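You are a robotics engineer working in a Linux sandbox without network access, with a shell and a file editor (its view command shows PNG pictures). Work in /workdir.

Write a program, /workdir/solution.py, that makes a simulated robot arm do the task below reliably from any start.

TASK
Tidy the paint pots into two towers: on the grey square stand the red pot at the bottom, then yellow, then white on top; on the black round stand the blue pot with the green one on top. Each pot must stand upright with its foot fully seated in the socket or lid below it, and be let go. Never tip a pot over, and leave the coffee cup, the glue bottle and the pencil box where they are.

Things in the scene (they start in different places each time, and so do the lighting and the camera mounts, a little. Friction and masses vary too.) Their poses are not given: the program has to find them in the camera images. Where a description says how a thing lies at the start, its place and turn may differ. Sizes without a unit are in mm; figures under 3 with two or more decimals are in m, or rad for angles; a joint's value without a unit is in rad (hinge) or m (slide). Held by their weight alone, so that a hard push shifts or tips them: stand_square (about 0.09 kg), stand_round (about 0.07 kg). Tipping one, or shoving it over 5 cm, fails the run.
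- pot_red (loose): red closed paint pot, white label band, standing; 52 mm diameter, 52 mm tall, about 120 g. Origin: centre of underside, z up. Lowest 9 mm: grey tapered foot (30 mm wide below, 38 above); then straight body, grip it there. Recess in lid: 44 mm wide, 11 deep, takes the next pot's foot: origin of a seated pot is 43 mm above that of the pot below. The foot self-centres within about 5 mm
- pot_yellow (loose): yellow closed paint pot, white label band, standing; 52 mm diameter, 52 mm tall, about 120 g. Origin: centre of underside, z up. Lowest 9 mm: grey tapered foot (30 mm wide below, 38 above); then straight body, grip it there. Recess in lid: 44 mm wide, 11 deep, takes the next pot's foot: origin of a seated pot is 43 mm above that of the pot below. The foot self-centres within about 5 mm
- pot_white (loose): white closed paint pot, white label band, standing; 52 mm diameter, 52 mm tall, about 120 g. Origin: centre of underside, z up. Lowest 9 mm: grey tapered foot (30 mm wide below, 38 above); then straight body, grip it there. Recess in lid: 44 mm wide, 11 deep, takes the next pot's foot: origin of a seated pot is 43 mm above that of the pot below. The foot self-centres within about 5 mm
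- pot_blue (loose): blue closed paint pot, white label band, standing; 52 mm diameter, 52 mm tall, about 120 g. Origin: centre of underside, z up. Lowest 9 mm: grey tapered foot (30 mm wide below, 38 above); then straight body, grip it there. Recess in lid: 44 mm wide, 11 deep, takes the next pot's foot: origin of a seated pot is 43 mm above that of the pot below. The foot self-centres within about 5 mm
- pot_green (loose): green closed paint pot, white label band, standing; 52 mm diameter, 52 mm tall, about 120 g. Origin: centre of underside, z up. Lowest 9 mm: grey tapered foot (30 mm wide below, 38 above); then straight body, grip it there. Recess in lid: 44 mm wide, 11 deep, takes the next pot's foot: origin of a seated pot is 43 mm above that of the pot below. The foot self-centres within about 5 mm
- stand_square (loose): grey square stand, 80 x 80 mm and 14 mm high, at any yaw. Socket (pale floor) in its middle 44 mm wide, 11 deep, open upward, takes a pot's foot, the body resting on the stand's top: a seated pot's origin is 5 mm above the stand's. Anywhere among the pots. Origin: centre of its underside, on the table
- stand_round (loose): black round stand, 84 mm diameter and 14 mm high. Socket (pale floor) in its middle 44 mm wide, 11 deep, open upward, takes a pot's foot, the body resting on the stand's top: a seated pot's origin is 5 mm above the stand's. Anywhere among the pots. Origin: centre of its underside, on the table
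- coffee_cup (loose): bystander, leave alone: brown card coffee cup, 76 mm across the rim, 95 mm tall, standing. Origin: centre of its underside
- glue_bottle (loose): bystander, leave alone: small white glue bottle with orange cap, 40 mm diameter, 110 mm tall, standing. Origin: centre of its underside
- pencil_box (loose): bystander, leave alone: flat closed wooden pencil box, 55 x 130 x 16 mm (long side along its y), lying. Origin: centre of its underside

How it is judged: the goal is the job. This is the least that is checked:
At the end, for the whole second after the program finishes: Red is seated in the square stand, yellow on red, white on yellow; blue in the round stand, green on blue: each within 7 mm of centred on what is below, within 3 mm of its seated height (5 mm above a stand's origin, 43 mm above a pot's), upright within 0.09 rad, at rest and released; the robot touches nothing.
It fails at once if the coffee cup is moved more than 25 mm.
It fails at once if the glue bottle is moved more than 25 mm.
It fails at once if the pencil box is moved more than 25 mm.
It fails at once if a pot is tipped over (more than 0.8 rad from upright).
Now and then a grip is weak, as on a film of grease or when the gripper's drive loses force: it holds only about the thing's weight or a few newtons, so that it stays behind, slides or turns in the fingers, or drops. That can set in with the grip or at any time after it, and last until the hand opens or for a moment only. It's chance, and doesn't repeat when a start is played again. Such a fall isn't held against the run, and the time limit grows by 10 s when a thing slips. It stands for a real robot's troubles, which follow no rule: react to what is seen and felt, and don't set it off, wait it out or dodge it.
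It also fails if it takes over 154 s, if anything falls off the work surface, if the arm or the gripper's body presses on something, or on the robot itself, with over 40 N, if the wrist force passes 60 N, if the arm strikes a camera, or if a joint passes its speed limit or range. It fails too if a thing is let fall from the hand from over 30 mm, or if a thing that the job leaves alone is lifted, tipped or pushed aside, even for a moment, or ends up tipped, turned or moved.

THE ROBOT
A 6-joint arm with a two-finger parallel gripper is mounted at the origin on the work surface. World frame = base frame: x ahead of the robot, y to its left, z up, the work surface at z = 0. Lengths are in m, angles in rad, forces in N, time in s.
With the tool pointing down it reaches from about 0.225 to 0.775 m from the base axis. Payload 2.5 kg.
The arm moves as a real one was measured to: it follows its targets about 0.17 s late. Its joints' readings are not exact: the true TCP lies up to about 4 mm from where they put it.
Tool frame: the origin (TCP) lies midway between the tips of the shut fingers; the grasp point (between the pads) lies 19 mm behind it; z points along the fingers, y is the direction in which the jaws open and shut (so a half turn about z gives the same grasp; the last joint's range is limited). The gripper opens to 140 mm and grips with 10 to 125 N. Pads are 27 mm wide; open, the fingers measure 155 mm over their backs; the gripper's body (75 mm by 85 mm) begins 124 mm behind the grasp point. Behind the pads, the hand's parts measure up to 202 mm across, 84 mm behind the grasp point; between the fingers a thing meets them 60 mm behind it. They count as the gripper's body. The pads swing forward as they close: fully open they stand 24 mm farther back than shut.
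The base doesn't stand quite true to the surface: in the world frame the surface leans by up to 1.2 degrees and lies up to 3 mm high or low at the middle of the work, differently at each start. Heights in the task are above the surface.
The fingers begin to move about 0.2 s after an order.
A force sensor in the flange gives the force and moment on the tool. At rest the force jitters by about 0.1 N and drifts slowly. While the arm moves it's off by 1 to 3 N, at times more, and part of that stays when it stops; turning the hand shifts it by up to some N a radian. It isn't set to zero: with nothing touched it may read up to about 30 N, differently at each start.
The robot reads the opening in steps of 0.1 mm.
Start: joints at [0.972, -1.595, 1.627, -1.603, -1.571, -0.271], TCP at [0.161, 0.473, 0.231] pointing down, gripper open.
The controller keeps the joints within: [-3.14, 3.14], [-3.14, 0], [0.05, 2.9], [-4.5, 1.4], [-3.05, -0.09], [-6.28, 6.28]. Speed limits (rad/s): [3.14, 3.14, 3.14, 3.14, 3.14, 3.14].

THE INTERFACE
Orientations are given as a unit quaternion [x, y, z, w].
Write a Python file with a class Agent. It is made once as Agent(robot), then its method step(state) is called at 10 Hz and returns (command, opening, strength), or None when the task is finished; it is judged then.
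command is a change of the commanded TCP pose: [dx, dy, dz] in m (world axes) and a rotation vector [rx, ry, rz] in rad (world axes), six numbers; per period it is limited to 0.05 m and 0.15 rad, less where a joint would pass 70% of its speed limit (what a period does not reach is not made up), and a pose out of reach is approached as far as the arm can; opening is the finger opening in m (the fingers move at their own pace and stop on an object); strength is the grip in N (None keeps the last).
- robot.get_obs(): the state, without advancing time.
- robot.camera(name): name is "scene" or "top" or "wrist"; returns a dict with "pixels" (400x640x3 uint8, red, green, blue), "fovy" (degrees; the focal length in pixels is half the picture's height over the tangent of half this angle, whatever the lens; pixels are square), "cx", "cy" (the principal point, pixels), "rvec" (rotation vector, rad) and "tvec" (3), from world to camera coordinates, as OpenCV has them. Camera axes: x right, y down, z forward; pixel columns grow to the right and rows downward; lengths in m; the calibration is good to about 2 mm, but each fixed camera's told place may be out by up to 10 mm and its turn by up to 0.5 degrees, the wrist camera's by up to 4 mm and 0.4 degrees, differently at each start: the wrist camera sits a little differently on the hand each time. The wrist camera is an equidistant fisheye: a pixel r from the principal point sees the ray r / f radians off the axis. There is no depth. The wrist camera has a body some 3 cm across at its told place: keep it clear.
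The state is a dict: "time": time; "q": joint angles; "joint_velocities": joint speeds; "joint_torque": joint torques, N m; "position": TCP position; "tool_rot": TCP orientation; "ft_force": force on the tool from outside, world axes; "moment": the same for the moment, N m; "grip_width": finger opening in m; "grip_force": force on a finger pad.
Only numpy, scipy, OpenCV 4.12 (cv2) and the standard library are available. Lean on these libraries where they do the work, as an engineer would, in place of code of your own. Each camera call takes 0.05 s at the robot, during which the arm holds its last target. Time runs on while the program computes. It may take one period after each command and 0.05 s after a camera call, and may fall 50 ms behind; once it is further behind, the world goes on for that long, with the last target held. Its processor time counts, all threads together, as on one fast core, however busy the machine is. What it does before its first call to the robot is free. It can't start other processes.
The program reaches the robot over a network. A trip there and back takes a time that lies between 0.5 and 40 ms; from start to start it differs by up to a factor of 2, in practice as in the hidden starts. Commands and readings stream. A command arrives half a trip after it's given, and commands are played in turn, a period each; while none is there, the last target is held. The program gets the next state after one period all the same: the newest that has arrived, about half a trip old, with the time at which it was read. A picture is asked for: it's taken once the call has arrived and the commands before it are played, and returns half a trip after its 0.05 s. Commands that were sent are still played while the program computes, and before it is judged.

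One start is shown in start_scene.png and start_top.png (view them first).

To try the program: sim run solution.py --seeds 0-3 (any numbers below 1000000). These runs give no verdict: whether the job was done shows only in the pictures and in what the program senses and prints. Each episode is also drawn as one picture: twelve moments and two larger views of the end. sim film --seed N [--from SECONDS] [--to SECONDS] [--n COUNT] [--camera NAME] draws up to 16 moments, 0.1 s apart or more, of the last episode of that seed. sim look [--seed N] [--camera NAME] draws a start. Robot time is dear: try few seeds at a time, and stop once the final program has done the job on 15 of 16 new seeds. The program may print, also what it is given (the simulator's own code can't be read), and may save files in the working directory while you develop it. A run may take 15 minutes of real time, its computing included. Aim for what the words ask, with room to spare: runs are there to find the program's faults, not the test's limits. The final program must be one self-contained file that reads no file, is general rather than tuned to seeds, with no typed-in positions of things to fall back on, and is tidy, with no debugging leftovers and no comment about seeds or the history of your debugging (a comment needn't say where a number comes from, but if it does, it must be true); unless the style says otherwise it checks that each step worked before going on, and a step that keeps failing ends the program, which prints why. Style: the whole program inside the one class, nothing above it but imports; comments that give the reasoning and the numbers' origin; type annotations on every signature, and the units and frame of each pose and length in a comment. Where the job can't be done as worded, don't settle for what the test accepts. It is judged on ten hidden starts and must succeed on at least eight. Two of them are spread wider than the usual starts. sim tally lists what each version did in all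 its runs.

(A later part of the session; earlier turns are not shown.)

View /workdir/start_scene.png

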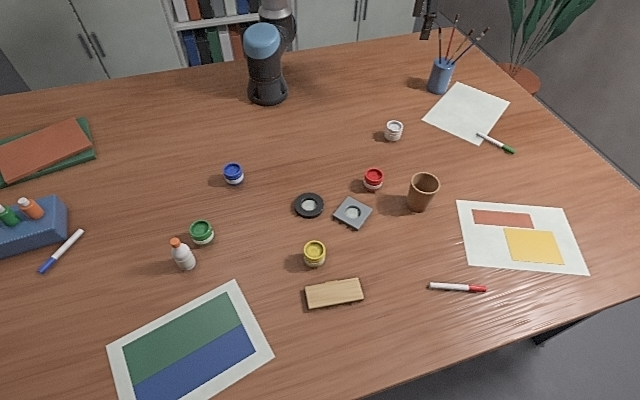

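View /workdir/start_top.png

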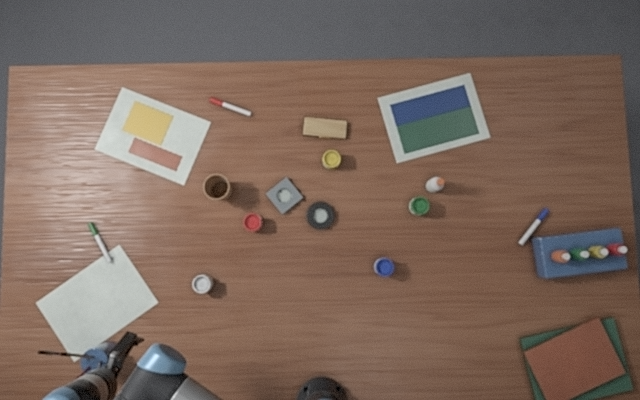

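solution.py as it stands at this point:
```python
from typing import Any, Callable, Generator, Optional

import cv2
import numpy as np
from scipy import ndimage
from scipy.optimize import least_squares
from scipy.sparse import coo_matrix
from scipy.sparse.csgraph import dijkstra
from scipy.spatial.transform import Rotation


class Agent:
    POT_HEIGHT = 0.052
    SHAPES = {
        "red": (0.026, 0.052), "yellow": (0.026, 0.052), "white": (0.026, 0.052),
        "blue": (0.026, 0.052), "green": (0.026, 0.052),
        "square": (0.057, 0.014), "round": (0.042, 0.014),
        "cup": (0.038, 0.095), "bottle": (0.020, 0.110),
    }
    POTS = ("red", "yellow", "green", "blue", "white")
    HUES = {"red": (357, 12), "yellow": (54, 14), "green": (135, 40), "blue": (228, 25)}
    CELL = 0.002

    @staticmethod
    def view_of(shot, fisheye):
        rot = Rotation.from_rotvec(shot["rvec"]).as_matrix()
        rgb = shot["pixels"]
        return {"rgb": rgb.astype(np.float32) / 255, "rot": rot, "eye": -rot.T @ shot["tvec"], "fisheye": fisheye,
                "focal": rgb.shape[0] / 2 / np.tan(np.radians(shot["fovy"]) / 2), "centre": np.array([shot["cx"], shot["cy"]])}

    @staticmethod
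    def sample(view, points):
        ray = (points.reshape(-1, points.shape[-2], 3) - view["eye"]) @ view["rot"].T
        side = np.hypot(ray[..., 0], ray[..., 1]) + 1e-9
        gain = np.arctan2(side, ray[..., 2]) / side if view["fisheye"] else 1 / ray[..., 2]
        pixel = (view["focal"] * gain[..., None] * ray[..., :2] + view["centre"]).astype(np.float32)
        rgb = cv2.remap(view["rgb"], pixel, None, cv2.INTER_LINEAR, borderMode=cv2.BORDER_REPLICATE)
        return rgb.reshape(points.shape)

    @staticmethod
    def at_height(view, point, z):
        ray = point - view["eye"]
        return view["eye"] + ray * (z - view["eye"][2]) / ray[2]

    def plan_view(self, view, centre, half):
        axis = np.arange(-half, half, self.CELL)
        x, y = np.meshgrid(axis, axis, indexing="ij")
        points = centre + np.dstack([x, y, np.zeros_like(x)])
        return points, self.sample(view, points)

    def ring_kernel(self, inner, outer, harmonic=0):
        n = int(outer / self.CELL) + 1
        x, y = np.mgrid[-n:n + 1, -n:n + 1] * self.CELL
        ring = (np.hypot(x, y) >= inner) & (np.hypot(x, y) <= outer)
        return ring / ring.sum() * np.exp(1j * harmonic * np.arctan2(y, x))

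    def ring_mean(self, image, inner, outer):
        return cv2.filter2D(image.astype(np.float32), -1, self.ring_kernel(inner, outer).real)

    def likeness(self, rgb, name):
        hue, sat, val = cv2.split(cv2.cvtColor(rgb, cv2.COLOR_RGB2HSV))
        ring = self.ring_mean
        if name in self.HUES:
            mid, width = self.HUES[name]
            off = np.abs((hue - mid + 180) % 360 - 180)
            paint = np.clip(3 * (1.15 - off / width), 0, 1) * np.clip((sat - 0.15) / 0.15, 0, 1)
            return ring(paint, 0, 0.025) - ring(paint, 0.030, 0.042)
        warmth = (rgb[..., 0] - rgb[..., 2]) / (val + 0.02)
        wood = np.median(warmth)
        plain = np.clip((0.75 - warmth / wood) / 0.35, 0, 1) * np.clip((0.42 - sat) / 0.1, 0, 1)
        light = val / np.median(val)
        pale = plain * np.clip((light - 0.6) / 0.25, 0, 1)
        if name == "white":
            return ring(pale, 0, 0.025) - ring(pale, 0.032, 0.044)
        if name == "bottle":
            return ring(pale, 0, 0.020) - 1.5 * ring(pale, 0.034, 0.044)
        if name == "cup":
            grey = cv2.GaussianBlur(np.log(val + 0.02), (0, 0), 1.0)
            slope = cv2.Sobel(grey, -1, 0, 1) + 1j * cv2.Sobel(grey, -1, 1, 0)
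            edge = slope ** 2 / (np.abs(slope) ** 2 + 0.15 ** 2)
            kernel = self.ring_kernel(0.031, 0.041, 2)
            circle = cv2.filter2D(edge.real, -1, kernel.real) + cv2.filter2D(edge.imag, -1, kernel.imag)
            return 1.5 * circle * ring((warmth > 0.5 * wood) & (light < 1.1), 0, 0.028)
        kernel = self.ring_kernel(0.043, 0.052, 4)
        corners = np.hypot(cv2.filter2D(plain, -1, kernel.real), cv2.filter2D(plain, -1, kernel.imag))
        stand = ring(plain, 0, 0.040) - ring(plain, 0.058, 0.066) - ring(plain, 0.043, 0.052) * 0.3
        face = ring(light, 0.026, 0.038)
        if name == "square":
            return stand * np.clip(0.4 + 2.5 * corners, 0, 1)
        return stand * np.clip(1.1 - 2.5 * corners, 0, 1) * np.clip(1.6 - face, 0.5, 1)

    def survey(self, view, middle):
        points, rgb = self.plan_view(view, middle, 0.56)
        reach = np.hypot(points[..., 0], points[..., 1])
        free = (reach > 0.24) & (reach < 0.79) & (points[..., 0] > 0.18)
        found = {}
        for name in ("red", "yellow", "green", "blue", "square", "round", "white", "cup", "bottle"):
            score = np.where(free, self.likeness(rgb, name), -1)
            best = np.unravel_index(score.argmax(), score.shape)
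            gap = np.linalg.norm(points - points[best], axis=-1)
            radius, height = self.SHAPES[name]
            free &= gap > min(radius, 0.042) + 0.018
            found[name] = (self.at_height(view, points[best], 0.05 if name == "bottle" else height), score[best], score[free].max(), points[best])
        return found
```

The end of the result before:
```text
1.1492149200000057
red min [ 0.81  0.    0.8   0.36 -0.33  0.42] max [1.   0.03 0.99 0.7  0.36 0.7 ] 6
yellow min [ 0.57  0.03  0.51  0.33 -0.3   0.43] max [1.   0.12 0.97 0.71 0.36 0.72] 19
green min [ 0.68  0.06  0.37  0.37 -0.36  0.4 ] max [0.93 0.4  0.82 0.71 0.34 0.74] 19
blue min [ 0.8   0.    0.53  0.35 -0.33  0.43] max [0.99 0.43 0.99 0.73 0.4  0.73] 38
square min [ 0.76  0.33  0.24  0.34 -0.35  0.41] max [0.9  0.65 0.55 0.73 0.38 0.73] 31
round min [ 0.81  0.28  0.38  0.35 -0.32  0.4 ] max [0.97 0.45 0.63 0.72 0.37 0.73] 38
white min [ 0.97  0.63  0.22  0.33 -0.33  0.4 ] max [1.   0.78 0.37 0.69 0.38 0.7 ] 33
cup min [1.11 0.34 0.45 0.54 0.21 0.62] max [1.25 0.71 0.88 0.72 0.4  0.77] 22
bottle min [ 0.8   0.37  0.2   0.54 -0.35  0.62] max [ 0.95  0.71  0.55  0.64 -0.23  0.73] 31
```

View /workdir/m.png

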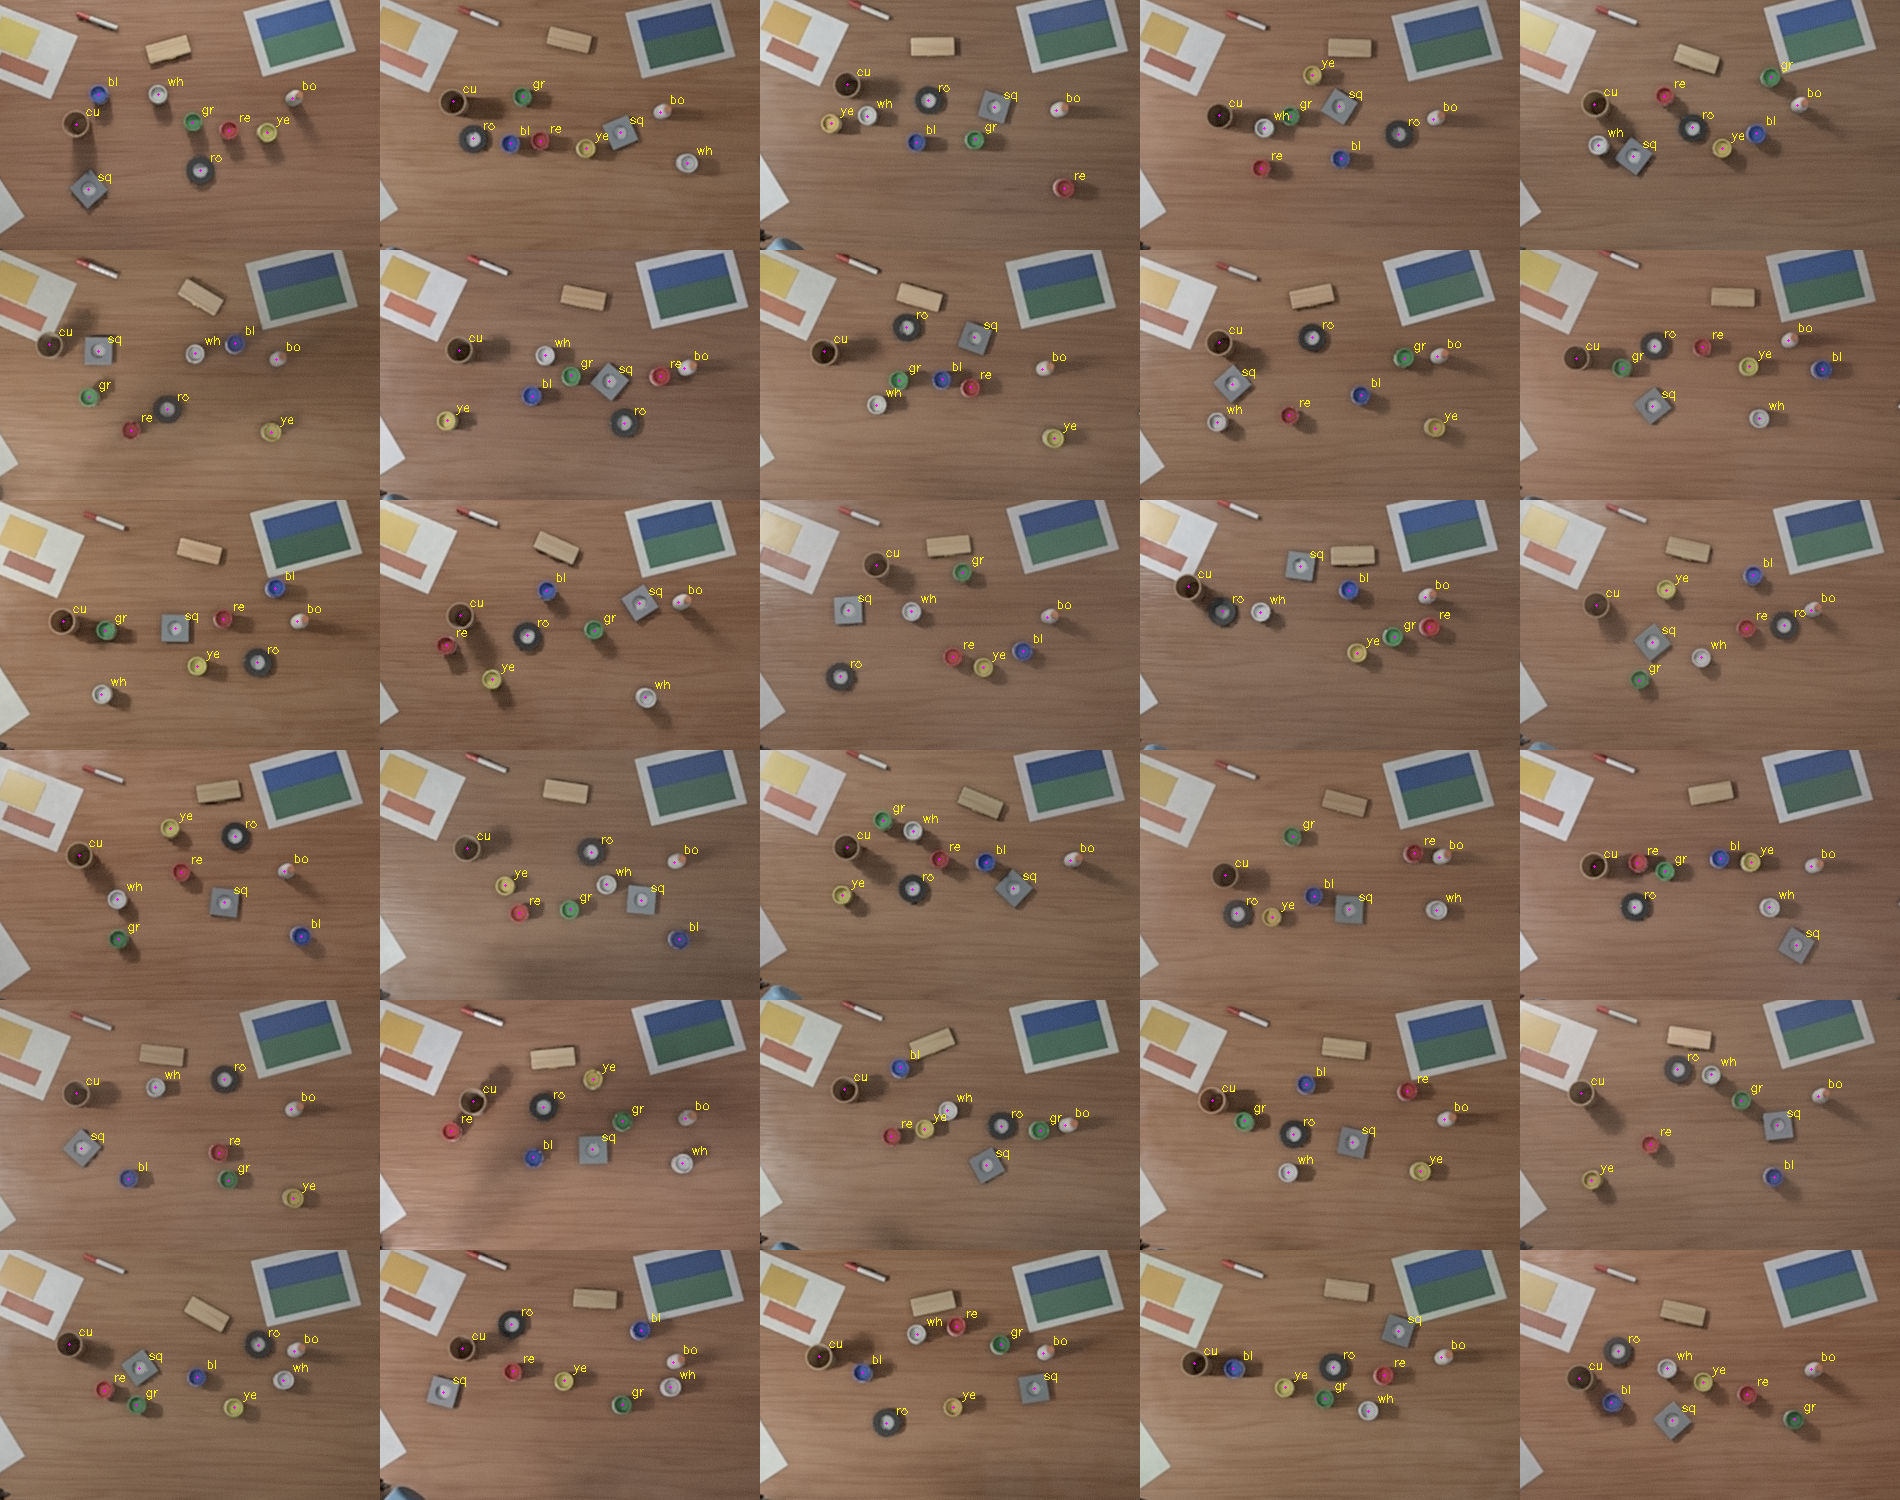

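```bash
cd /workdir; cp solution.py v0.py; python3 - <<'E'
src=open('v0.py').read()
src=src[:src.index("    def survey(")].replace('"yellow": (54, 14)','"yellow": (56, 19)')
src+='''
    TRAVEL_Z = 0.135
    OPEN = 0.074
    GRIP = 25.0
    GRIP_DEPTH = 0.031
    STEP_UP = 0.043
    JOBS = (("red", "square"), ("blue", "round"), ("yellow", "red"), ("green", "blue"), ("white", "yellow"))

    def __init__(self, robot):
        self.robot = robot
        self.state = robot.get_obs()
        self.target = self.pose()
        self.opening = self.OPEN
        self.tops = {}
        self.floor_points = []
        self.eye_shift = np.zeros(3)
        self.script = self.run()

    def step(self, state):
        self.state = state
        try:
            command = next(self.script)
        except StopIteration:
            return None
        except RuntimeError as reason:
            print(f"Stopped: {reason}")
            return None
        return command, self.opening, self.GRIP

    def log(self, *a):
        pass

    def pose(self):
        x_axis = Rotation.from_quat(self.state["tool_rot"]).apply([1, 0, 0])
        return np.r_[self.state["position"], np.arctan2(x_axis[1], x_axis[0])]

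    @staticmethod
    def turn(yaw):
        return Rotation.from_euler("z", yaw).as_matrix()

    def command(self, pose):
        change = pose - self.target
        self.target = np.array(pose)
        return np.r_[change[:3], 0, 0, change[3]]

    def wait(self, periods):
        for _ in range(periods):
            yield np.zeros(6)

    def timed(self, path, speed):
        path = np.vstack([self.target, path])
        legs = np.diff(path, axis=0)
        seconds = np.maximum(np.linalg.norm(legs[:, :3], axis=1) / speed, np.abs(legs[:, 3]) / 1.1)
        clock = np.r_[0, np.cumsum(seconds + 1e-6)]
        ticks = np.linspace(0, clock[-1], int(clock[-1] / 0.1) + 2)
        poses = np.column_stack([np.interp(ticks, clock, column) for column in path.T])
        poses = np.pad(poses, ((1, 1), (0, 0)), mode="edge")
        return ndimage.uniform_filter1d(poses, 3, axis=0, mode="nearest")[1:]

    def move(self, path, speed):
        for pose in self.timed(np.array(path), speed):
            yield self.command(pose)

    def settle(self):
        for _ in range(3):
            for _ in range(12):
                yield np.zeros(6)
                error = self.target - self.pose()
                error[3] = (error[3] + np.pi) % (2 * np.pi) - np.pi
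                if np.linalg.norm(error[:3]) < 0.0003 and abs(error[3]) < 0.002:
                    return
            goal, self.target = self.target, self.target - error
            yield from self.move([goal], 0.1)
        raise RuntimeError("the arm does not reach its target")

    def floor(self, xy):
        rows = [[1, x - 0.55, y] for x, y, _ in self.floor_points] + [[0.2, 0, 0], [0, 0.08, 0], [0, 0, 0.08]]
        plane = np.linalg.lstsq(np.array(rows), np.r_[[p[2] for p in self.floor_points], 0, 0, 0], rcond=None)[0]
        return plane[0] + (xy[..., 0] - 0.55) * plane[1] + xy[..., 1] * plane[2]

    def travel(self, goal):
        z = max(max(top[2] for top in self.tops.values()) + 0.025, goal[2])
        here = self.target
        if here[2] < z - 0.002:
            yield from self.move([[*here[:2], z, here[3]]], 0.2)
        yield from self.move([[*goal[:2], z, goal[3]], goal], 0.35)
        yield from self.settle()

    def survey(self, view):
        points, rgb = self.plan_view(view, np.array([0.5, 0, 0.052]), 0.56)
        points, rgb = points[110:440], rgb[110:440]
        reach = np.hypot(points[..., 0], points[..., 1])
        free = (reach > 0.24) & (reach < 0.82) & (points[..., 0] > 0.18)
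        found = {}
        for name in ("red", "yellow", "green", "blue", "square", "round", "white", "cup", "bottle"):
            score = np.where(free, self.likeness(rgb, name), -1)
            best = np.unravel_index(score.argmax(), score.shape)
            radius, height = self.SHAPES[name]
            free &= np.linalg.norm(points - points[best], axis=-1) > min(radius, 0.042) + 0.018
            found[name] = np.r_[self.at_height(view, points[best], 0.05 if name == "bottle" else height)[:2], height]
        return found

    def outline(self, name, yaw, count):
        angle = np.linspace(0, 2 * np.pi, count, endpoint=False)
        normal = np.column_stack([np.cos(angle), np.sin(angle), 0 * angle])
        if name in self.POTS:
            return np.vstack([0.026 * normal, 0.022 * normal]), np.vstack([normal, -normal])
        if name == "round":
            return 0.042 * normal, normal
        along = np.linspace(-0.034, 0.034, count // 4)
        sides = [self.turn(yaw + k * np.pi / 2) for k in range(4)]
        return (np.vstack([np.outer(along, side[:, 1]) + 0.040 * side[:, 0] for side in sides]),
                np.repeat([side[:, 0] for side in sides], len(along), axis=0))

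    def colours(self, view, points):
        rgb = self.sample(view, points)
        lab = cv2.cvtColor(rgb.reshape(-1, points.shape[-2], 3), cv2.COLOR_RGB2Lab)
        return lab.reshape(points.shape) * np.float32([1, 1.5, 1.5])

    def search_outline(self, view, name, guess, heights):
        shifts = np.mgrid[-4:5, -4:5, 0:1].reshape(3, -1).T * 0.0013
        centres = np.vstack([self.at_height(view, guess, z) + shifts for z in heights])
        best = (-1.0, guess, 0.0)
        for yaw in np.arange(0, np.pi / 2, np.pi / 48) if name == "square" else [0.0]:
            points, normals = self.outline(name, yaw, 32)
            inside, outside = (self.colours(view, centres[:, None] + points + d * normals) for d in (-0.0017, 0.0017))
            score = np.minimum(np.linalg.norm(inside - outside, axis=-1), 15).mean(axis=1)
            score -= 0.5 * np.abs(inside - np.median(inside, axis=1, keepdims=True)).sum(axis=-1).clip(0, 20).mean(axis=1)
            if score.max() > best[0] or yaw == 0:
                best = (score.max(), centres[score.argmax()], yaw)
        return best[1], best[2]

    def fit_outline(self, view, name, centre, yaw=0.0):
        offsets = np.linspace(-0.0026, 0.0026, 27)
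        for _ in range(3):
            points, normals = self.outline(name, yaw, 72)
            profile = self.colours(view, centre + points[:, None] + offsets[:, None] * normals[:, None])
            slope = np.linalg.norm(ndimage.gaussian_filter1d(profile, 2.5, axis=1, order=1, mode="nearest"), axis=-1)
            peak = slope.argmax(axis=1)
            clear = (slope.max(axis=1) > 0.3) & (np.abs(offsets[peak]) < 0.0019)
            if clear.mean() < 0.3:
                return centre, 0.0
            spin = np.cross(points, normals)[:, 2] if name == "square" else np.zeros(len(points))
            design = np.column_stack([normals[:, :2], (points * normals).sum(axis=1) / 0.03, spin / 0.03])
            fit = least_squares(lambda v: design[clear] @ v - 1000 * offsets[peak[clear]], np.zeros(4),
                                jac=lambda v: design[clear], loss="cauchy", f_scale=0.35, ftol=1e-3)
            dx, dy, growth, twist = fit.x / 1000
            centre = view["eye"] + (centre + [dx, dy, 0] - view["eye"]) / (1 + growth / 0.03)
            yaw += twist / 0.03
        return centre, float(np.sum(np.abs(fit.fun) < 0.7) / len(points))

    def wrist_view(self, in_hand=False):
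        view = self.view_of(self.robot.camera("wrist"), True)
        if in_hand:
            view.update(rot=self.mount_rot, eye=self.mount_eye + self.eye_shift)
        else:
            view["eye"] += self.turn(self.target[3]) @ self.eye_shift
        return view

    def locate(self, view, name, guess, reach):
        points, rgb = self.plan_view(view, guess, reach + 0.09)
        score = np.where(np.linalg.norm(points - guess, axis=-1) < reach, self.likeness(rgb, name), -1)
        near = score > score.max() - 0.04
        rough = points[near].mean(axis=0)
        spread = [-0.012, 0, 0.012] if name == "square" else np.arange(-0.016, 0.017, 0.008)
        centre, quality = self.fit_outline(view, name, *self.search_outline(view, name, rough, guess[2] + np.array(spread)))
        self.log("locate", name, round(score.max(), 2), round(quality, 2), (centre * 1000).round(1), ((centre - guess) * 1000).round(1))
        return centre if score.max() > 0.3 and quality > 0.5 else None

    def look_pose(self, top, yaw):
        xy = top[:2] - (self.turn(yaw) @ self.mount_eye)[:2]
        return np.r_[xy, max(max(t[2] for t in self.tops.values()) + 0.025, top[2] + 0.04), yaw]

    def measure(self, name, yaw):
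        for _ in range(3):
            guess = self.tops[name]
            yield from self.travel(self.look_pose(guess, yaw))
            view = self.wrist_view()
            centre = self.locate(view, name, guess, 0.04)
            if centre is not None:
                self.tops[name] = centre
                if np.linalg.norm((centre - guess)[:2]) < 0.025:
                    return True
        return False

    def best_yaw(self, top, skip, look=True):
        yaws = np.arange(-np.pi, np.pi, np.pi / 36)
        room = np.full(len(yaws), 0.022)
        for name, other in self.tops.items():
            if name in skip:
                continue
            dx, dy = (other - top)[:2]
            local = np.abs([dx * np.cos(yaws) + dy * np.sin(yaws), dy * np.cos(yaws) - dx * np.sin(yaws)])
            for rise, half in ((-0.008, (0.014, 0.047)), (0.042, (0.022, 0.085))):
                if other[2] > top[2] - self.GRIP_DEPTH + rise:
                    gap = np.linalg.norm(np.maximum(local.T - half, 0), axis=1) - self.SHAPES[name][0]
                    room = np.minimum(room, gap)
        reach = np.array([np.linalg.norm(self.look_pose(top, yaw)[:2]) for yaw in yaws])
        merit = room - 0.002 * np.abs(yaws - self.target[3]) - 0.001 * np.abs(yaws) - ((reach < 0.27) | (reach > 0.74))
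        self.log("yaw", yaws[merit.argmax()].round(2), room[merit.argmax()].round(3))
        return yaws[merit.argmax()]

    def route(self, name, rim, goal, yaw):
        cell = 0.01
        grid = np.mgrid[0.15:0.82:cell, -0.62:0.62:cell].transpose(1, 2, 0)
        others = [(self.SHAPES[n][0], top) for n, top in self.tops.items() if n != name]

        def needed(xy):
            z = self.floor(xy) + 0.026
            for radius, top in others:
                gap = np.linalg.norm(xy - top[:2], axis=-1) - radius
                z = np.maximum(z, np.where(gap < 0.048, top[2] + 0.013, np.where(gap < 0.1, top[2] - 0.055, -1)))
            return z

        cost = 1 + 150 * (needed(grid) - self.floor(grid) - 0.026)
        for radius, top in others:
            gap = np.linalg.norm(grid - top[:2], axis=-1) - radius
            cost += 4 * np.clip((0.065 - gap) / 0.04, 0, 1)
        reach = np.linalg.norm(grid, axis=-1)
        cost += 100 * ((reach < 0.28) | (reach > 0.75))
        index = np.arange(cost.size).reshape(cost.shape)
        links = [(index[2:-2, 2:-2].ravel(), np.roll(index, (-i, -j), (0, 1))[2:-2, 2:-2].ravel(), np.hypot(i, j))
                 for i, j in ((1, 0), (0, 1), (1, 1), (1, -1), (2, 1), (2, -1), (1, 2), (1, -2))]
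        cost, cells = cost.ravel(), grid.reshape(-1, 2)
        graph = coo_matrix((np.concatenate([(cost[a] + cost[b]) * d for a, b, d in links]),
                            (np.concatenate([a for a, _, _ in links]), np.concatenate([b for _, b, _ in links]))),
                           shape=(cost.size, cost.size))
        start = self.target[:2] + (self.turn(self.target[3]) @ rim)[:2]
        first, last = (np.linalg.norm(cells - p, axis=1).argmin() for p in (start, goal[:2]))
        previous = dijkstra(graph.tocsr(), directed=False, indices=last, return_predecessors=True)[1]
        chain = [first]
        while chain[-1] != last:
            chain.append(previous[chain[-1]])
        xy = np.vstack([[start] * 3, cells[chain[1:-1]], [goal[:2]] * 3])
        xy = ndimage.uniform_filter1d(xy, 3, axis=0, mode="nearest")
        run = np.r_[0, np.cumsum(np.linalg.norm(np.diff(xy, axis=0), axis=1) + 1e-6)]
        apart = np.maximum(np.abs(run[:, None] - run) - 0.015, 0)
        z = np.max(needed(xy) - 1.5 * apart, axis=1)
        yaws = np.interp(run, [0, run[-1]], [self.target[3], yaw])
        return np.array([np.r_[np.r_[p, h + self.POT_HEIGHT] - self.turn(a) @ rim, a] for p, h, a in zip(xy, z, yaws)])

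    def held_rim(self, name, guess, search=False):
        if abs(self.state["grip_width"] - 0.052) > 0.006:
            return None
        view = self.wrist_view(True)
        rim, quality = self.fit_outline(view, name, guess)
        if search or quality < 0.45:
            rim, quality = self.fit_outline(view, name, *self.search_outline(view, name, guess, guess[2] + np.arange(-0.012, 0.007, 0.006)))
        self.log("held", name, (rim * 1000).round(1), round(quality, 2), self.state["grip_width"], self.state["grip_force"])
        return rim if quality > 0.4 else None

    def lower(self, z, speed=0.012):
        readings = []
        for _ in range(3):
            yield np.zeros(6)
            readings.append(self.state["ft_force"][2])
        rest = np.mean(readings)
        late = 0
        while late < 3:
            late += self.target[2] <= z
            yield self.command(np.r_[self.target[:2], max(z, self.target[2] - 0.1 * speed), self.target[3]])
            if self.state["ft_force"][2] - rest > 4.0:
                self.log("touch", round(1000 * (self.state["position"][2] - z), 1), self.state["ft_force"][2] - rest)
                yield self.command(np.r_[self.target[:2], self.state["position"][2] + 0.0003, self.target[3]])
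                return True
        self.log("no touch")
        return False

    def release(self):
        self.opening = self.OPEN
        for _ in range(15):
            yield np.zeros(6)
            if self.state["grip_width"] > self.OPEN - 0.003:
                return
        raise RuntimeError("the fingers do not open")

    def grasp(self, name):
        top = self.tops[name]
        yaw = self.target[3]
        yield from self.move([[*top[:2], self.target[2], yaw]], 0.25)
        yield from self.move([[*top[:2], top[2] - self.GRIP_DEPTH, yaw]], 0.16)
        yield from self.settle()
        expected = np.array([0, 0, self.GRIP_DEPTH])
        self.log("pre", [np.round(1000 * v, 1) for v in self.fit_outline(self.wrist_view(True), name, expected)])
        self.opening = 0.0
        yield from self.wait(4)
        for _ in range(8):
            width = self.state["grip_width"]
            yield np.zeros(6)
            if abs(self.state["grip_width"] - width) < 0.0003:
                break
        return self.held_rim(name, expected, True)

    def transfer(self, name, seat, skip):
        rim = yield from self.grasp(name)
        if rim is None:
            yield from self.release()
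            return
        yaw = self.best_yaw(seat, skip)
        path = self.route(name, rim, seat, yaw)
        for k, pose in enumerate(self.timed(path, 0.18)):
            yield self.command(pose)
            if k % 3 == 2:
                now = self.held_rim(name, rim)
                if now is None or np.linalg.norm(now - rim) > 0.004:
                    self.log("SLIP")
        yield from self.settle()
        now = self.held_rim(name, rim)
        if now is not None:
            rim = now
        goal = np.r_[seat - self.turn(yaw) @ rim, yaw]
        yield from self.move([goal + [0, 0, 0.012, 0], goal + [0, 0, 0.007, 0]], 0.06)
        yield from self.lower(goal[2] - 0.005)
        self.tops[name] = seat.copy()
        yield from self.release()

    def run(self):
        view = self.view_of(self.robot.camera("wrist"), True)
        self.mount_rot = view["rot"] @ self.turn(self.target[3])
        self.mount_eye = self.turn(-self.target[3]) @ (view["eye"] - self.target[:3])
        self.tops = self.survey(self.view_of(self.robot.camera("top"), False))
        first, second = sorted(("square", "round"), key=lambda n: -self.tops[n][1])
        rough = self.tops[first]
        bearing = np.arctan2(rough[1], rough[0])
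        seen = []
        for yaw in (bearing + 1.2, bearing - 1.2):
            if not (yield from self.measure(first, yaw)):
                raise RuntimeError("no stand")
            seen.append((self.tops[first], self.turn(yaw)))
        (a, turn_a), (b, turn_b) = seen
        self.eye_shift[:2] = np.linalg.solve((turn_a - turn_b)[:2, :2], (b - a)[:2])
        self.log("shift", self.eye_shift)
        true = np.r_[(a + turn_a @ self.eye_shift)[:2], (a[2] + b[2]) / 2]
        for name in self.tops:
            self.tops[name] = self.tops[name] + np.r_[(true - rough)[:2], 0]
        self.tops[first] = true
        if not (yield from self.measure(second, np.arctan2(self.tops[second][1], self.tops[second][0]) - 0.5)):
            raise RuntimeError("no stand")
        self.floor_points = [self.tops[n] - [0, 0, 0.014] for n in (first, second)]
        for name, below in self.JOBS:
            for attempt in range(4):
                if not (yield from self.measure(name, self.best_yaw(self.tops[name], (name,)))):
                    raise RuntimeError(f"lost {name}")
                seat = self.tops[below] + [0, 0, self.STEP_UP]
                off = self.tops[name] - seat
                if np.linalg.norm(off[:2]) < 0.005 and abs(off[2]) < 0.005:
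                    self.log("SEATED", name, (off * 1000).round(1))
                    break
                if attempt == 0:
                    self.floor_points.append(self.tops[name] - [0, 0, self.POT_HEIGHT])
                yield from self.transfer(name, seat, (name,))
            else:
                raise RuntimeError(f"{name} not seated")
        print("done")
'''
open('solution.py','w').write(src)
E
cat > wrap.txt <<'E'


import pickle as _pk, time as _tm
_Base = Agent
class _Rob:
    def __init__(s, r, a): s.r = r; s.a = a
    def get_obs(s): return s.r.get_obs()
    def camera(s, n):
        c = s.r.camera(n); s.a._im.append((n, c, s.a.state, s.a.target.copy())); return c
class Agent(_Base):
    def __init__(s, robot):
        s._im = []; s._tr = []; s._lg = []; s._id = str(int(_tm.time() * 1000) % 10**8) + '_' + str(__import__('os').getpid())
        print('id', s._id)
        super().__init__(_Rob(robot, s))
    def log(s, *a):
        line = f"{s.state['time']:.1f} [{len(s._im)-1}] " + ' '.join(str(x) for x in a)
        open(f'/workdir/d/{s._id}.txt', 'a').write(line + '\n')
        if a[0] in ('SLIP', 'SEATED', 'shift'): print(line)
    def step(s, st):
        r = super().step(st)
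        s._tr.append((st, s.target.copy(), s.opening))
        with open(f'/workdir/d/{s._id}.pk', 'ab') as f:
            _pk.dump((s._tr[-1], [i for i in s._im if i is not None]), f)
        s._im = [None] * len(s._im)
        return r
E
cat > go.sh <<'E'
cat solution.py wrap.txt > dev.py; sim run dev.py --seeds $1
E
cat > ld.py <<'E'
import pickle,glob
def load(i):
    f=open(glob.glob(f'/workdir/d/{i}*.pk')[0],'rb');tr=[];im=[]
    while True:
        try:a,b=pickle.load(f)
        except EOFError:break
        tr.append(a);im+=b
    return tr,im
E
time sh go.sh 1; cat d/*.txt
```

```text
seed 1: ran (41.16 s, 0.28 s of it while the program computed)
  peaks (forces smoothed over 0.04 s; joint_speed as a share of its limit): {'wrist_N': 29.05, 'joint_speed': 0.45}
  printed:
    id 20883271_5657
    4.9 [3] shift [ 0.00213146 -0.0022021   0.        ]
    Stopped: red not seated
seed 1 drawn, picture: /workdir/pics/film_3_1.png
1 run
2.0 [2] locate square 0.89 1.0 [370.3 286.2  18.8] [  4.2 -16.8   4.8]
4.9 [3] locate square 0.9 1.0 [371.  291.9  18.6] [ 0.6  5.7 -0.3]
4.9 [3] shift [ 0.00213146 -0.0022021   0.        ]
6.6 [4] locate round 1.0 0.75 [423.6 -39.7  10.4] [ 2.6  1.5 -3.6]
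6.6 [4] yaw -0.61 0.022
7.8 [5] locate red 1.0 0.97 [ 539.  -125.7   48.4] [ 5.4  0.4 -3.6]
9.8 [6] pre [array([-0.5, -0.7, 34. ]), np.float64(770.8)]
10.4 [7] held red [-0.4  0.5 34.5] 0.65 0.05126 24.926850154297426
10.4 [7] yaw -0.61 0.022
10.7 [8] held red [-0.4  0.6 34.5] 0.67 0.05126 24.947135407710448
11.1 [9] held red [-0.3  0.5 34.6] 0.61 0.05126 24.955087633570656
11.4 [10] held red [ 0.7  0.4 32.6] 0.62 0.05027 29.45062279701233
11.8 [11] held red [ 0.8  0.4 32.9] 0.6 0.05027 29.45550173521042
12.1 [12] held red [ 0.7  0.4 32.7] 0.6 0.05027 29.455285370349884
12.5 [13] held red [ 0.9  0.5 33. ] 0.6 0.05027 29.45575475692749
12.8 [14] held red [ 0.8  0.4 32.9] 0.62 0.05027 29.461343586444855
13.2 [15] held red [ 0.9  0.4 33.2] 0.58 0.05027 29.466134011745453
13.5 [16] held red [ 0.9  0.5 33.3] 0.58 0.05027 29.472823441028595
13.9 [17] held red [ 0.8  0.5 33.2] 0.58 0.05027 29.47769522666931
14.2 [18] held red [ 0.8  0.5 32.9] 0.6 0.05027 29.480414986610413
14.6 [19] held red [ 0.9  0.5 33.3] 0.57 0.05027 29.48306769132614
14.9 [20] held red [ 1.   0.5 33.4] 0.58 0.05027 29.48325902223587
15.4 [21] held red [ 0.8  0.5 33.1] 0.62 0.05027 29.48339581489563
17.2 [21] touch 3.6 19.79079949746703
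17.6 [21] yaw -0.61 0.022
19.3 [22] locate red 1.0 0.97 [371.4 289.6  55.2] [-0.4  0.7 -6.5]
21.2 [23] pre [array([-0. , -0. , 34.5]), np.float64(777.8)]
21.8 [24] held red [ 0.2  0.6 35. ] 0.62 0.0506 24.63334272197244
21.8 [24] yaw -0.61 0.022
22.1 [25] held red [ 0.2  0.6 34.9] 0.63 0.0506 24.941611772210308
22.7 [26] held red [ 0.1  0.5 34.9] 0.57 0.0506 24.944540116384815
24.5 [26] touch 2.4 19.643928868899877
24.9 [26] yaw -0.61 0.022
26.6 [27] locate red 1.0 0.97 [371.9 289.3  55.2] [ 0.1  0.3 -6.5]
28.6 [28] pre [array([-0. , -0. , 34.6]), np.float64(770.8)]
29.1 [29] held red [ 0.3  0.6 35.1] 0.64 0.0506 24.644688403512305
29.1 [29] yaw -0.61 0.022
29.5 [30] held red [ 0.2  0.6 34.9] 0.62 0.0506 24.941867008772924
30.0 [31] held red [ 0.3  0.5 35.2] 0.6 0.0506 24.944782565950536
31.9 [31] touch 2.6 23.207199893752332
32.3 [31] yaw -0.61 0.022
34.0 [32] locate red 1.0 0.96 [371.9 289.3  55.2] [ 0.1  0.3 -6.5]
35.9 [33] pre [array([-0. , -0. , 34.5]), np.float64(763.9)]
36.5 [34] held red [ 0.3  0.6 35. ] 0.6 0.0506 24.647316634655
36.5 [34] yaw -0.61 0.022
36.9 [35] held red [ 0.2  0.6 34.8] 0.63 0.0506 24.94113028049469
37.4 [36] held red [ 0.2  0.6 35. ] 0.6 0.0506 24.944268465042114
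39.6 [36] no touch

real	1m48.054s
user	0m0.065s
sys	0m0.025s
```

```bash
cd /workdir; cat > tr.py <<'E'
import sys,numpy as np
from ld import load
np.set_printoptions(suppress=True,linewidth=200)
tr,im=load(sys.argv[1]);a=list(map(float,sys.argv[2:]))
for s,t,o in tr:
    if any(a[i]<=s['time']<=a[i+1] for i in range(0,len(a),2)):print(f"{s['time']:.2f}",(s['position']*1000).round(1),(t[:3]*1000).round(1),s['ft_force'].round(1),round(s['grip_width']*1000,1),round(s['grip_force'],1),o)
E
python3 tr.py 20883271 9.7 11.8 16.4 17.9 37.5 40.2
python3 -c "
import cv2,numpy as np
from ld import load
tr,im=load('20883271')
a=[cv2.resize(im[i][1]['pixels'][40:290,195:445,::-1],None,fx=2,fy=2,interpolation=cv2.INTER_CUBIC) for i in (3,4,5,6,7,21,22,36)]
cv2.imwrite('m.png',np.vstack([np.hstack(a[:4]),np.hstack(a[4:])]))"
```

View /workdir/m.png

```text
9.70 [ 539.  -125.7   17.8] [ 539.  -125.7   17.4] [-4.5 -3.5 -1.5] 74.0 0.0 0.074
9.80 [ 539.  -125.7   17.5] [ 539.  -125.7   17.4] [-5.1 -3.7 -1.3] 74.0 0.0 0.0
9.96 [ 539.  -125.7   17.4] [ 539.  -125.7   17.4] [-5.  -3.7 -1.2] 74.0 0.0 0.0
10.06 [ 539.  -125.7   17.4] [ 539.  -125.7   17.4] [-5.  -3.6 -1.7] 74.0 0.0 0.0
10.16 [ 539.  -125.8   17.4] [ 539.  -125.7   17.4] [-3.8  0.4  5.3] 51.8 12.4 0.0
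10.26 [ 539.2 -125.8   17.6] [ 539.  -125.7   17.4] [-4.5 -3.1  0.2] 51.3 24.9 0.0
10.36 [ 539.2 -125.8   17.5] [ 539.  -125.7   23.3] [-4.8 -3.2  0.3] 51.3 24.9 0.0
10.51 [ 538.9 -125.7   17.9] [ 535.3 -128.2   30.6] [-4.1 -3.7 -3.5] 51.3 24.9 0.0
10.61 [ 538.5 -125.9   21.1] [ 526.3 -133.4   37.9] [-3.4 -3.6 -4.8] 51.3 24.9 0.0
10.71 [ 536.1 -127.5   27. ] [ 511.7 -140.4   39.1] [-3.7 -3.7 -3.6] 51.3 24.9 0.0
10.87 [ 527.6 -132.6   35.6] [ 495.1 -146.2   38.9] [-4.  -2.9 -3.2] 51.3 24.9 0.0
10.97 [ 517.6 -137.5   37.9] [ 477.8 -149.4   38.8] [-3.6 -2.9 -2.2] 51.3 25.0 0.0
11.07 [ 503.4 -143.    38.7] [ 460.2 -150.6   38.7] [-4.7 -3.9 -3. ] 51.3 25.0 0.0
11.22 [ 482.6 -148.2   38.9] [ 442.4 -150.6   38.6] [-3.9 -3.8 -3. ] 51.3 25.0 0.0
11.32 [ 468.4 -149.9   38.9] [ 424.7 -150.4   38.5] [-3.7 -2.  -2.9] 51.3 25.0 0.0
11.42 [ 451.9 -150.6   38.8] [ 407.2 -148.4   38.5] [-3.6 -3.8 -4.4] 50.3 29.5 0.0
11.57 [ 429.7 -150.4   38.7] [ 390.4 -143.9   38.5] [-3.8 -4.3 -4.2] 50.3 29.5 0.0
11.67 [ 415.4 -149.1   38.7] [ 374.4 -136.4   38.6] [-4.8 -5.5 -4.2] 50.3 29.5 0.0
11.77 [ 399.5 -145.7   38.8] [ 359.8 -126.7   38.7] [-4.1 -4.2 -3.3] 50.3 29.5 0.0
16.46 [370.7 289.   34.8] [370.8 289.   32.1] [-5.1 -4.4 -2.9] 50.3 29.5 0.0
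16.56 [370.7 289.   33.8] [370.8 289.   30.9] [-5.  -4.  -3.5] 50.3 29.5 0.0
16.66 [370.7 289.   32.6] [370.8 289.   29.7] [-5.1 -3.5 -2.8] 50.3 29.5 0.0
16.76 [370.7 289.   31.5] [370.8 289.   28.5] [-5.1 -4.  -2.8] 50.3 29.5 0.0
16.86 [370.7 289.   30.3] [370.8 289.   27.3] [-4.9 -3.6 -3.1] 50.3 29.5 0.0
16.96 [370.7 289.   29.1] [370.8 289.   26.1] [-4.8 -4.  -2.8] 50.3 29.5 0.0
17.06 [370.7 289.   27.9] [370.8 289.   24.9] [-5.1 -4.2 -2.5] 50.3 29.5 0.0
17.16 [371.2 289.1  27.3] [370.8 289.   27.6] [-7.6 -4.6 16.7] 50.3 31.0 0.0
17.26 [371.8 289.3  27.2] [370.8 289.   27.6] [-8.8 -5.4 22.3] 50.3 31.5 0.074
17.36 [371.6 289.2  27.5] [370.8 289.   27.6] [-3.3 -3.4  3.1] 50.3 30.0 0.074
17.46 [371.1 289.1  27.6] [370.8 289.   27.6] [-3.9 -3.5  0. ] 50.3 29.8 0.074
17.56 [370.8 289.   27.5] [370.8 289.   33.5] [-4.9 -3.8 -2.2] 72.0 0.0 0.074
17.66 [370.7 289.   28. ] [370.8 289.   45.5] [-5.2 -3.7 -3.2] 74.0 0.0 0.074
17.76 [370.6 288.9  31.8] [370.8 289.   63.4] [-4.8 -3.2 -3.4] 74.0 0.0 0.074
17.86 [370.6 288.9  40.6] [370.8 289.   81.3] [-3.5 -3.5 -3. ] 74.0 0.0 0.074
37.56 [371.2 288.6  48.5] [371.2 288.6  43.7] [-4.4 -3.6 -3.8] 50.6 24.9 0.0
37.66 [371.2 288.6  47.5] [371.2 288.6  38.7] [-4.7 -3.8 -3.9] 50.6 24.9 0.0
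37.76 [371.2 288.6  45. ] [371.2 288.6  35.3] [-4.1 -4.1 -3.6] 50.6 24.9 0.0
37.86 [371.2 288.6  41.1] [371.2 288.6  33.7] [-4.8 -3.4 -3.4] 50.6 24.9 0.0
37.96 [371.1 288.5  37.5] [371.2 288.6  33.7] [-4.9 -3.3 -2.9] 50.6 24.9 0.0
38.06 [371.1 288.5  35.1] [371.2 288.6  33.7] [-4.6 -3.4 -3.8] 50.6 24.9 0.0
38.16 [371.1 288.5  34.1] [371.2 288.6  33.7] [-4.8 -3.7 -3.2] 50.6 24.9 0.0
38.26 [371.1 288.5  33.7] [371.2 288.6  32.5] [-4.2 -3.8 -3.2] 50.6 24.9 0.0
38.36 [371.2 288.5  33.5] [371.2 288.6  31.3] [-4.  -4.  -2.7] 50.6 24.9 0.0
38.46 [371.2 288.5  32.9] [371.2 288.6  30.1] [-4.2 -3.8 -2.8] 50.6 24.9 0.0
38.56 [371.1 288.5  31.8] [371.2 288.6  28.9] [-4.2 -3.2 -3.2] 50.6 24.9 0.0
38.66 [371.1 288.5  30.7] [371.2 288.6  27.7] [-4.4 -3.6 -2.6] 50.6 24.9 0.0
38.76 [371.1 288.5  29.5] [371.2 288.6  26.5] [-4.2 -3.7 -1.9] 50.6 24.9 0.0
38.86 [371.1 288.5  28.3] [371.2 288.6  25.3] [-4.6 -3.9 -3.1] 50.6 24.9 0.0
38.96 [371.1 288.5  27.1] [371.2 288.6  24.1] [-4.  -3.8 -3. ] 50.6 24.9 0.0
39.06 [371.1 288.5  25.9] [371.2 288.6  22.9] [-4.6 -3.7 -3.1] 50.6 25.1 0.0
39.16 [371.2 288.5  24.7] [371.2 288.6  21.7] [-4.9 -3.4 -0.9] 51.6 7.1 0.0
39.26 [371.2 288.5  23.6] [371.2 288.6  21.7] [-4.9 -3.3 -1. ] 51.6 6.8 0.0
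39.36 [371.2 288.5  22.5] [371.2 288.6  21.7] [-5.  -3.7 -1.6] 51.6 6.8 0.0
39.46 [371.2 288.5  21.9] [371.2 288.6  21.7] [-5.1 -4.  -1.4] 51.6 6.7 0.0
39.56 [371.2 288.5  21.8] [371.2 288.6  21.7] [-5.3 -4.5 -0.9] 51.6 6.7 0.074
39.66 [371.4 288.6  21.9] [371.2 288.6  21.7] [-5.6 -4.1  1.8] 50.6 27.1 0.074
39.76 [371.4 288.6  21.9] [371.2 288.6  21.7] [-5.6 -4.   2.2] 50.6 27.1 0.074
39.86 [371.2 288.6  21.7] [371.2 288.6  21.7] [-4.9 -3.4 -1.6] 72.3 0.0 0.074
```

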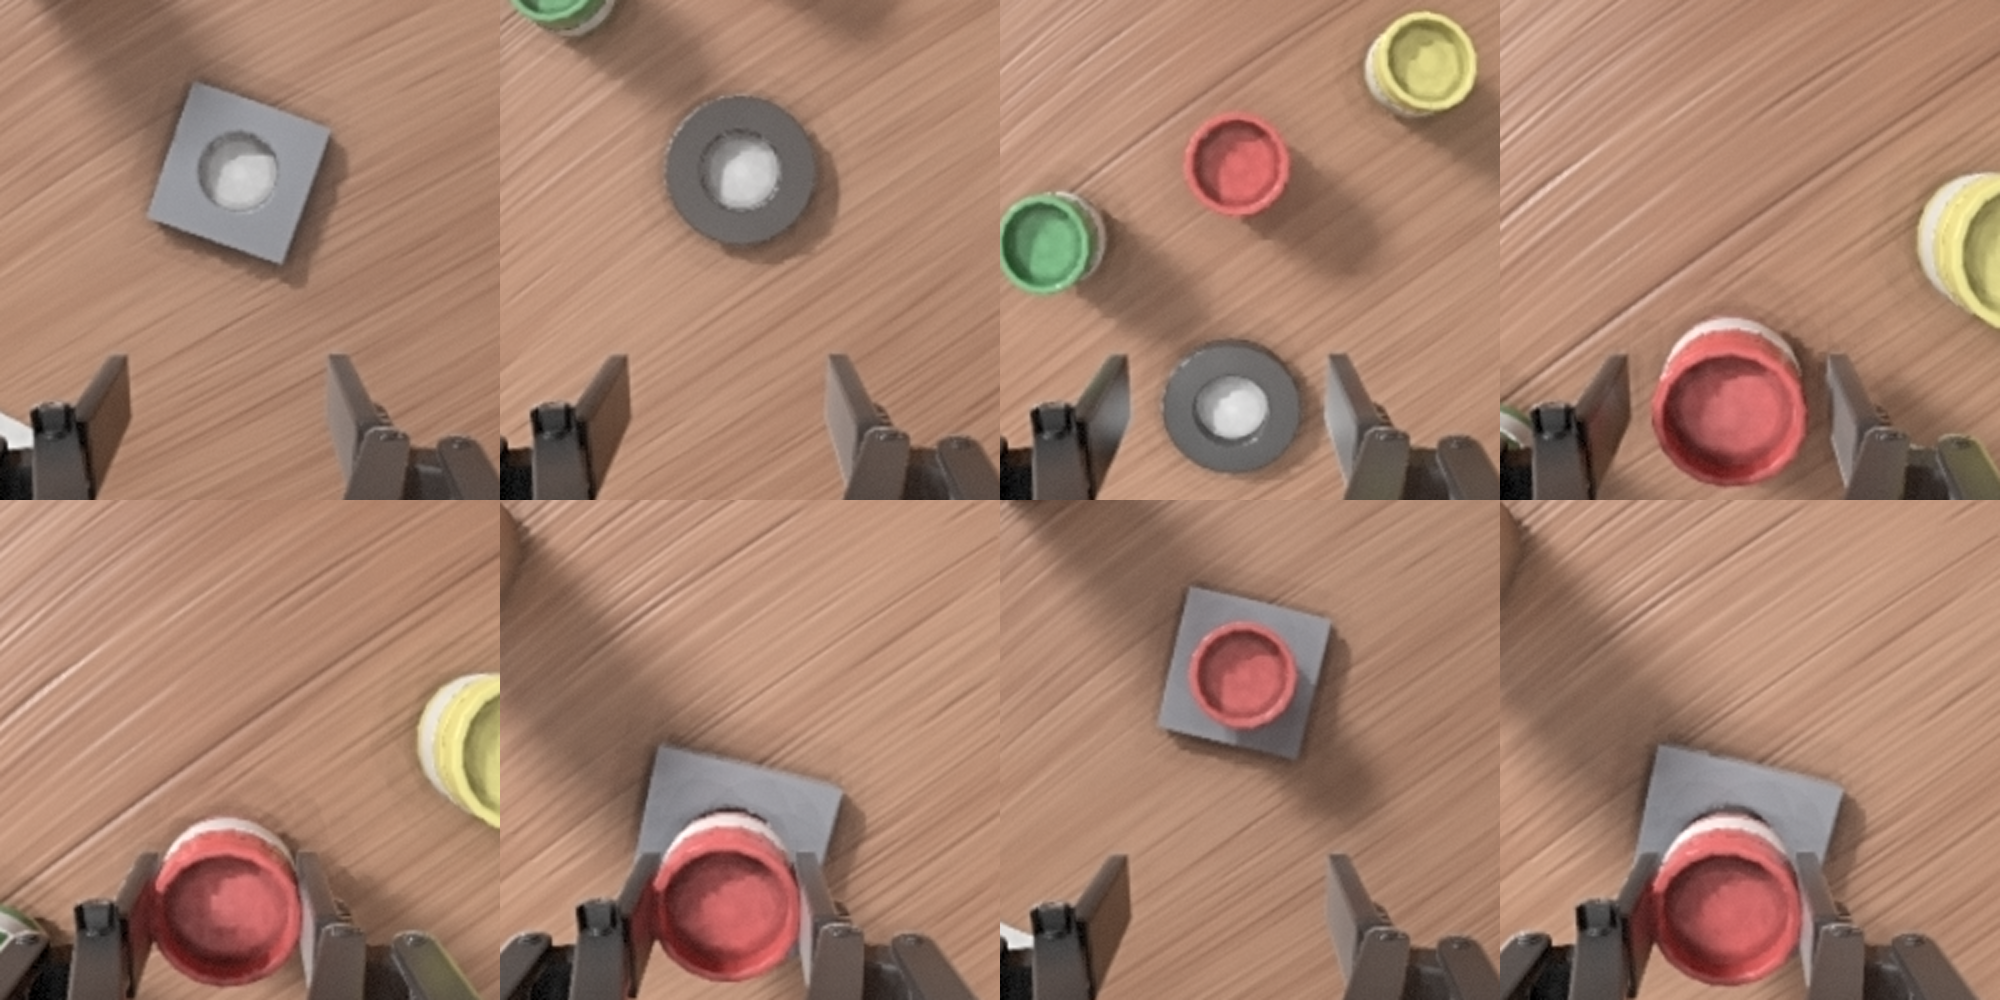

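```bash
cd /workdir; cat > t2.py <<'E'
import numpy as np
from ld import load
from solution import Agent
np.set_printoptions(suppress=True,precision=1)
a=Agent.__new__(Agent);tr,im=load('20883271');sh=np.array([0.00213,-0.0022,0])
def tri(name,g,ids):
    A=0;b=0
    for i in ids:
        v=a.view_of(im[i][1],True);v['eye']+=a.turn(im[i][3][3])@sh
        c,q=a.fit_outline(v,name,*a.search_outline(v,name,np.array(g)/1000,g[2]/1000+np.array([-.005,0,.005])))
        d=c-v['eye'];d/=np.linalg.norm(d);P=np.eye(3)-np.outer(d,d);A=A+P;b=b+P@c
        print(' ',i,c*1000,q)
    print(name,np.linalg.solve(A,b)*1000)
tri('round',[423.6,-39.7,10.4],[4,5]);tri('red',[539,-125.7,50],[5,6]);tri('red',[371.4,289.6,58],[22,23]);tri('square',[372,289,18],[2,21,22])
E
python3 t2.py
```

```text
  4 [423.5 -39.8  10.2] 0.75
  5 [421.  -37.5  10. ] 0.7222222222222222
round [423.6 -39.8  18.2]
  5 [ 539.  -125.7   48.5] 0.9722222222222222
  6 [ 538.2 -126.    51.5] 0.7916666666666666
red [ 538.8 -126.1   52.6]
  22 [371.4 289.6  55.1] 0.9652777777777778
  23 [371.3 289.6  58.9] 0.7708333333333334
red [371.4 289.6  59. ]
  2 [371.8 289.   18.9] 1.0
  21 [373.4 287.5  17.9] 0.5972222222222222
  22 [371.9 288.9  18.3] 1.0
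square [371.9 288.8  11.8]
```

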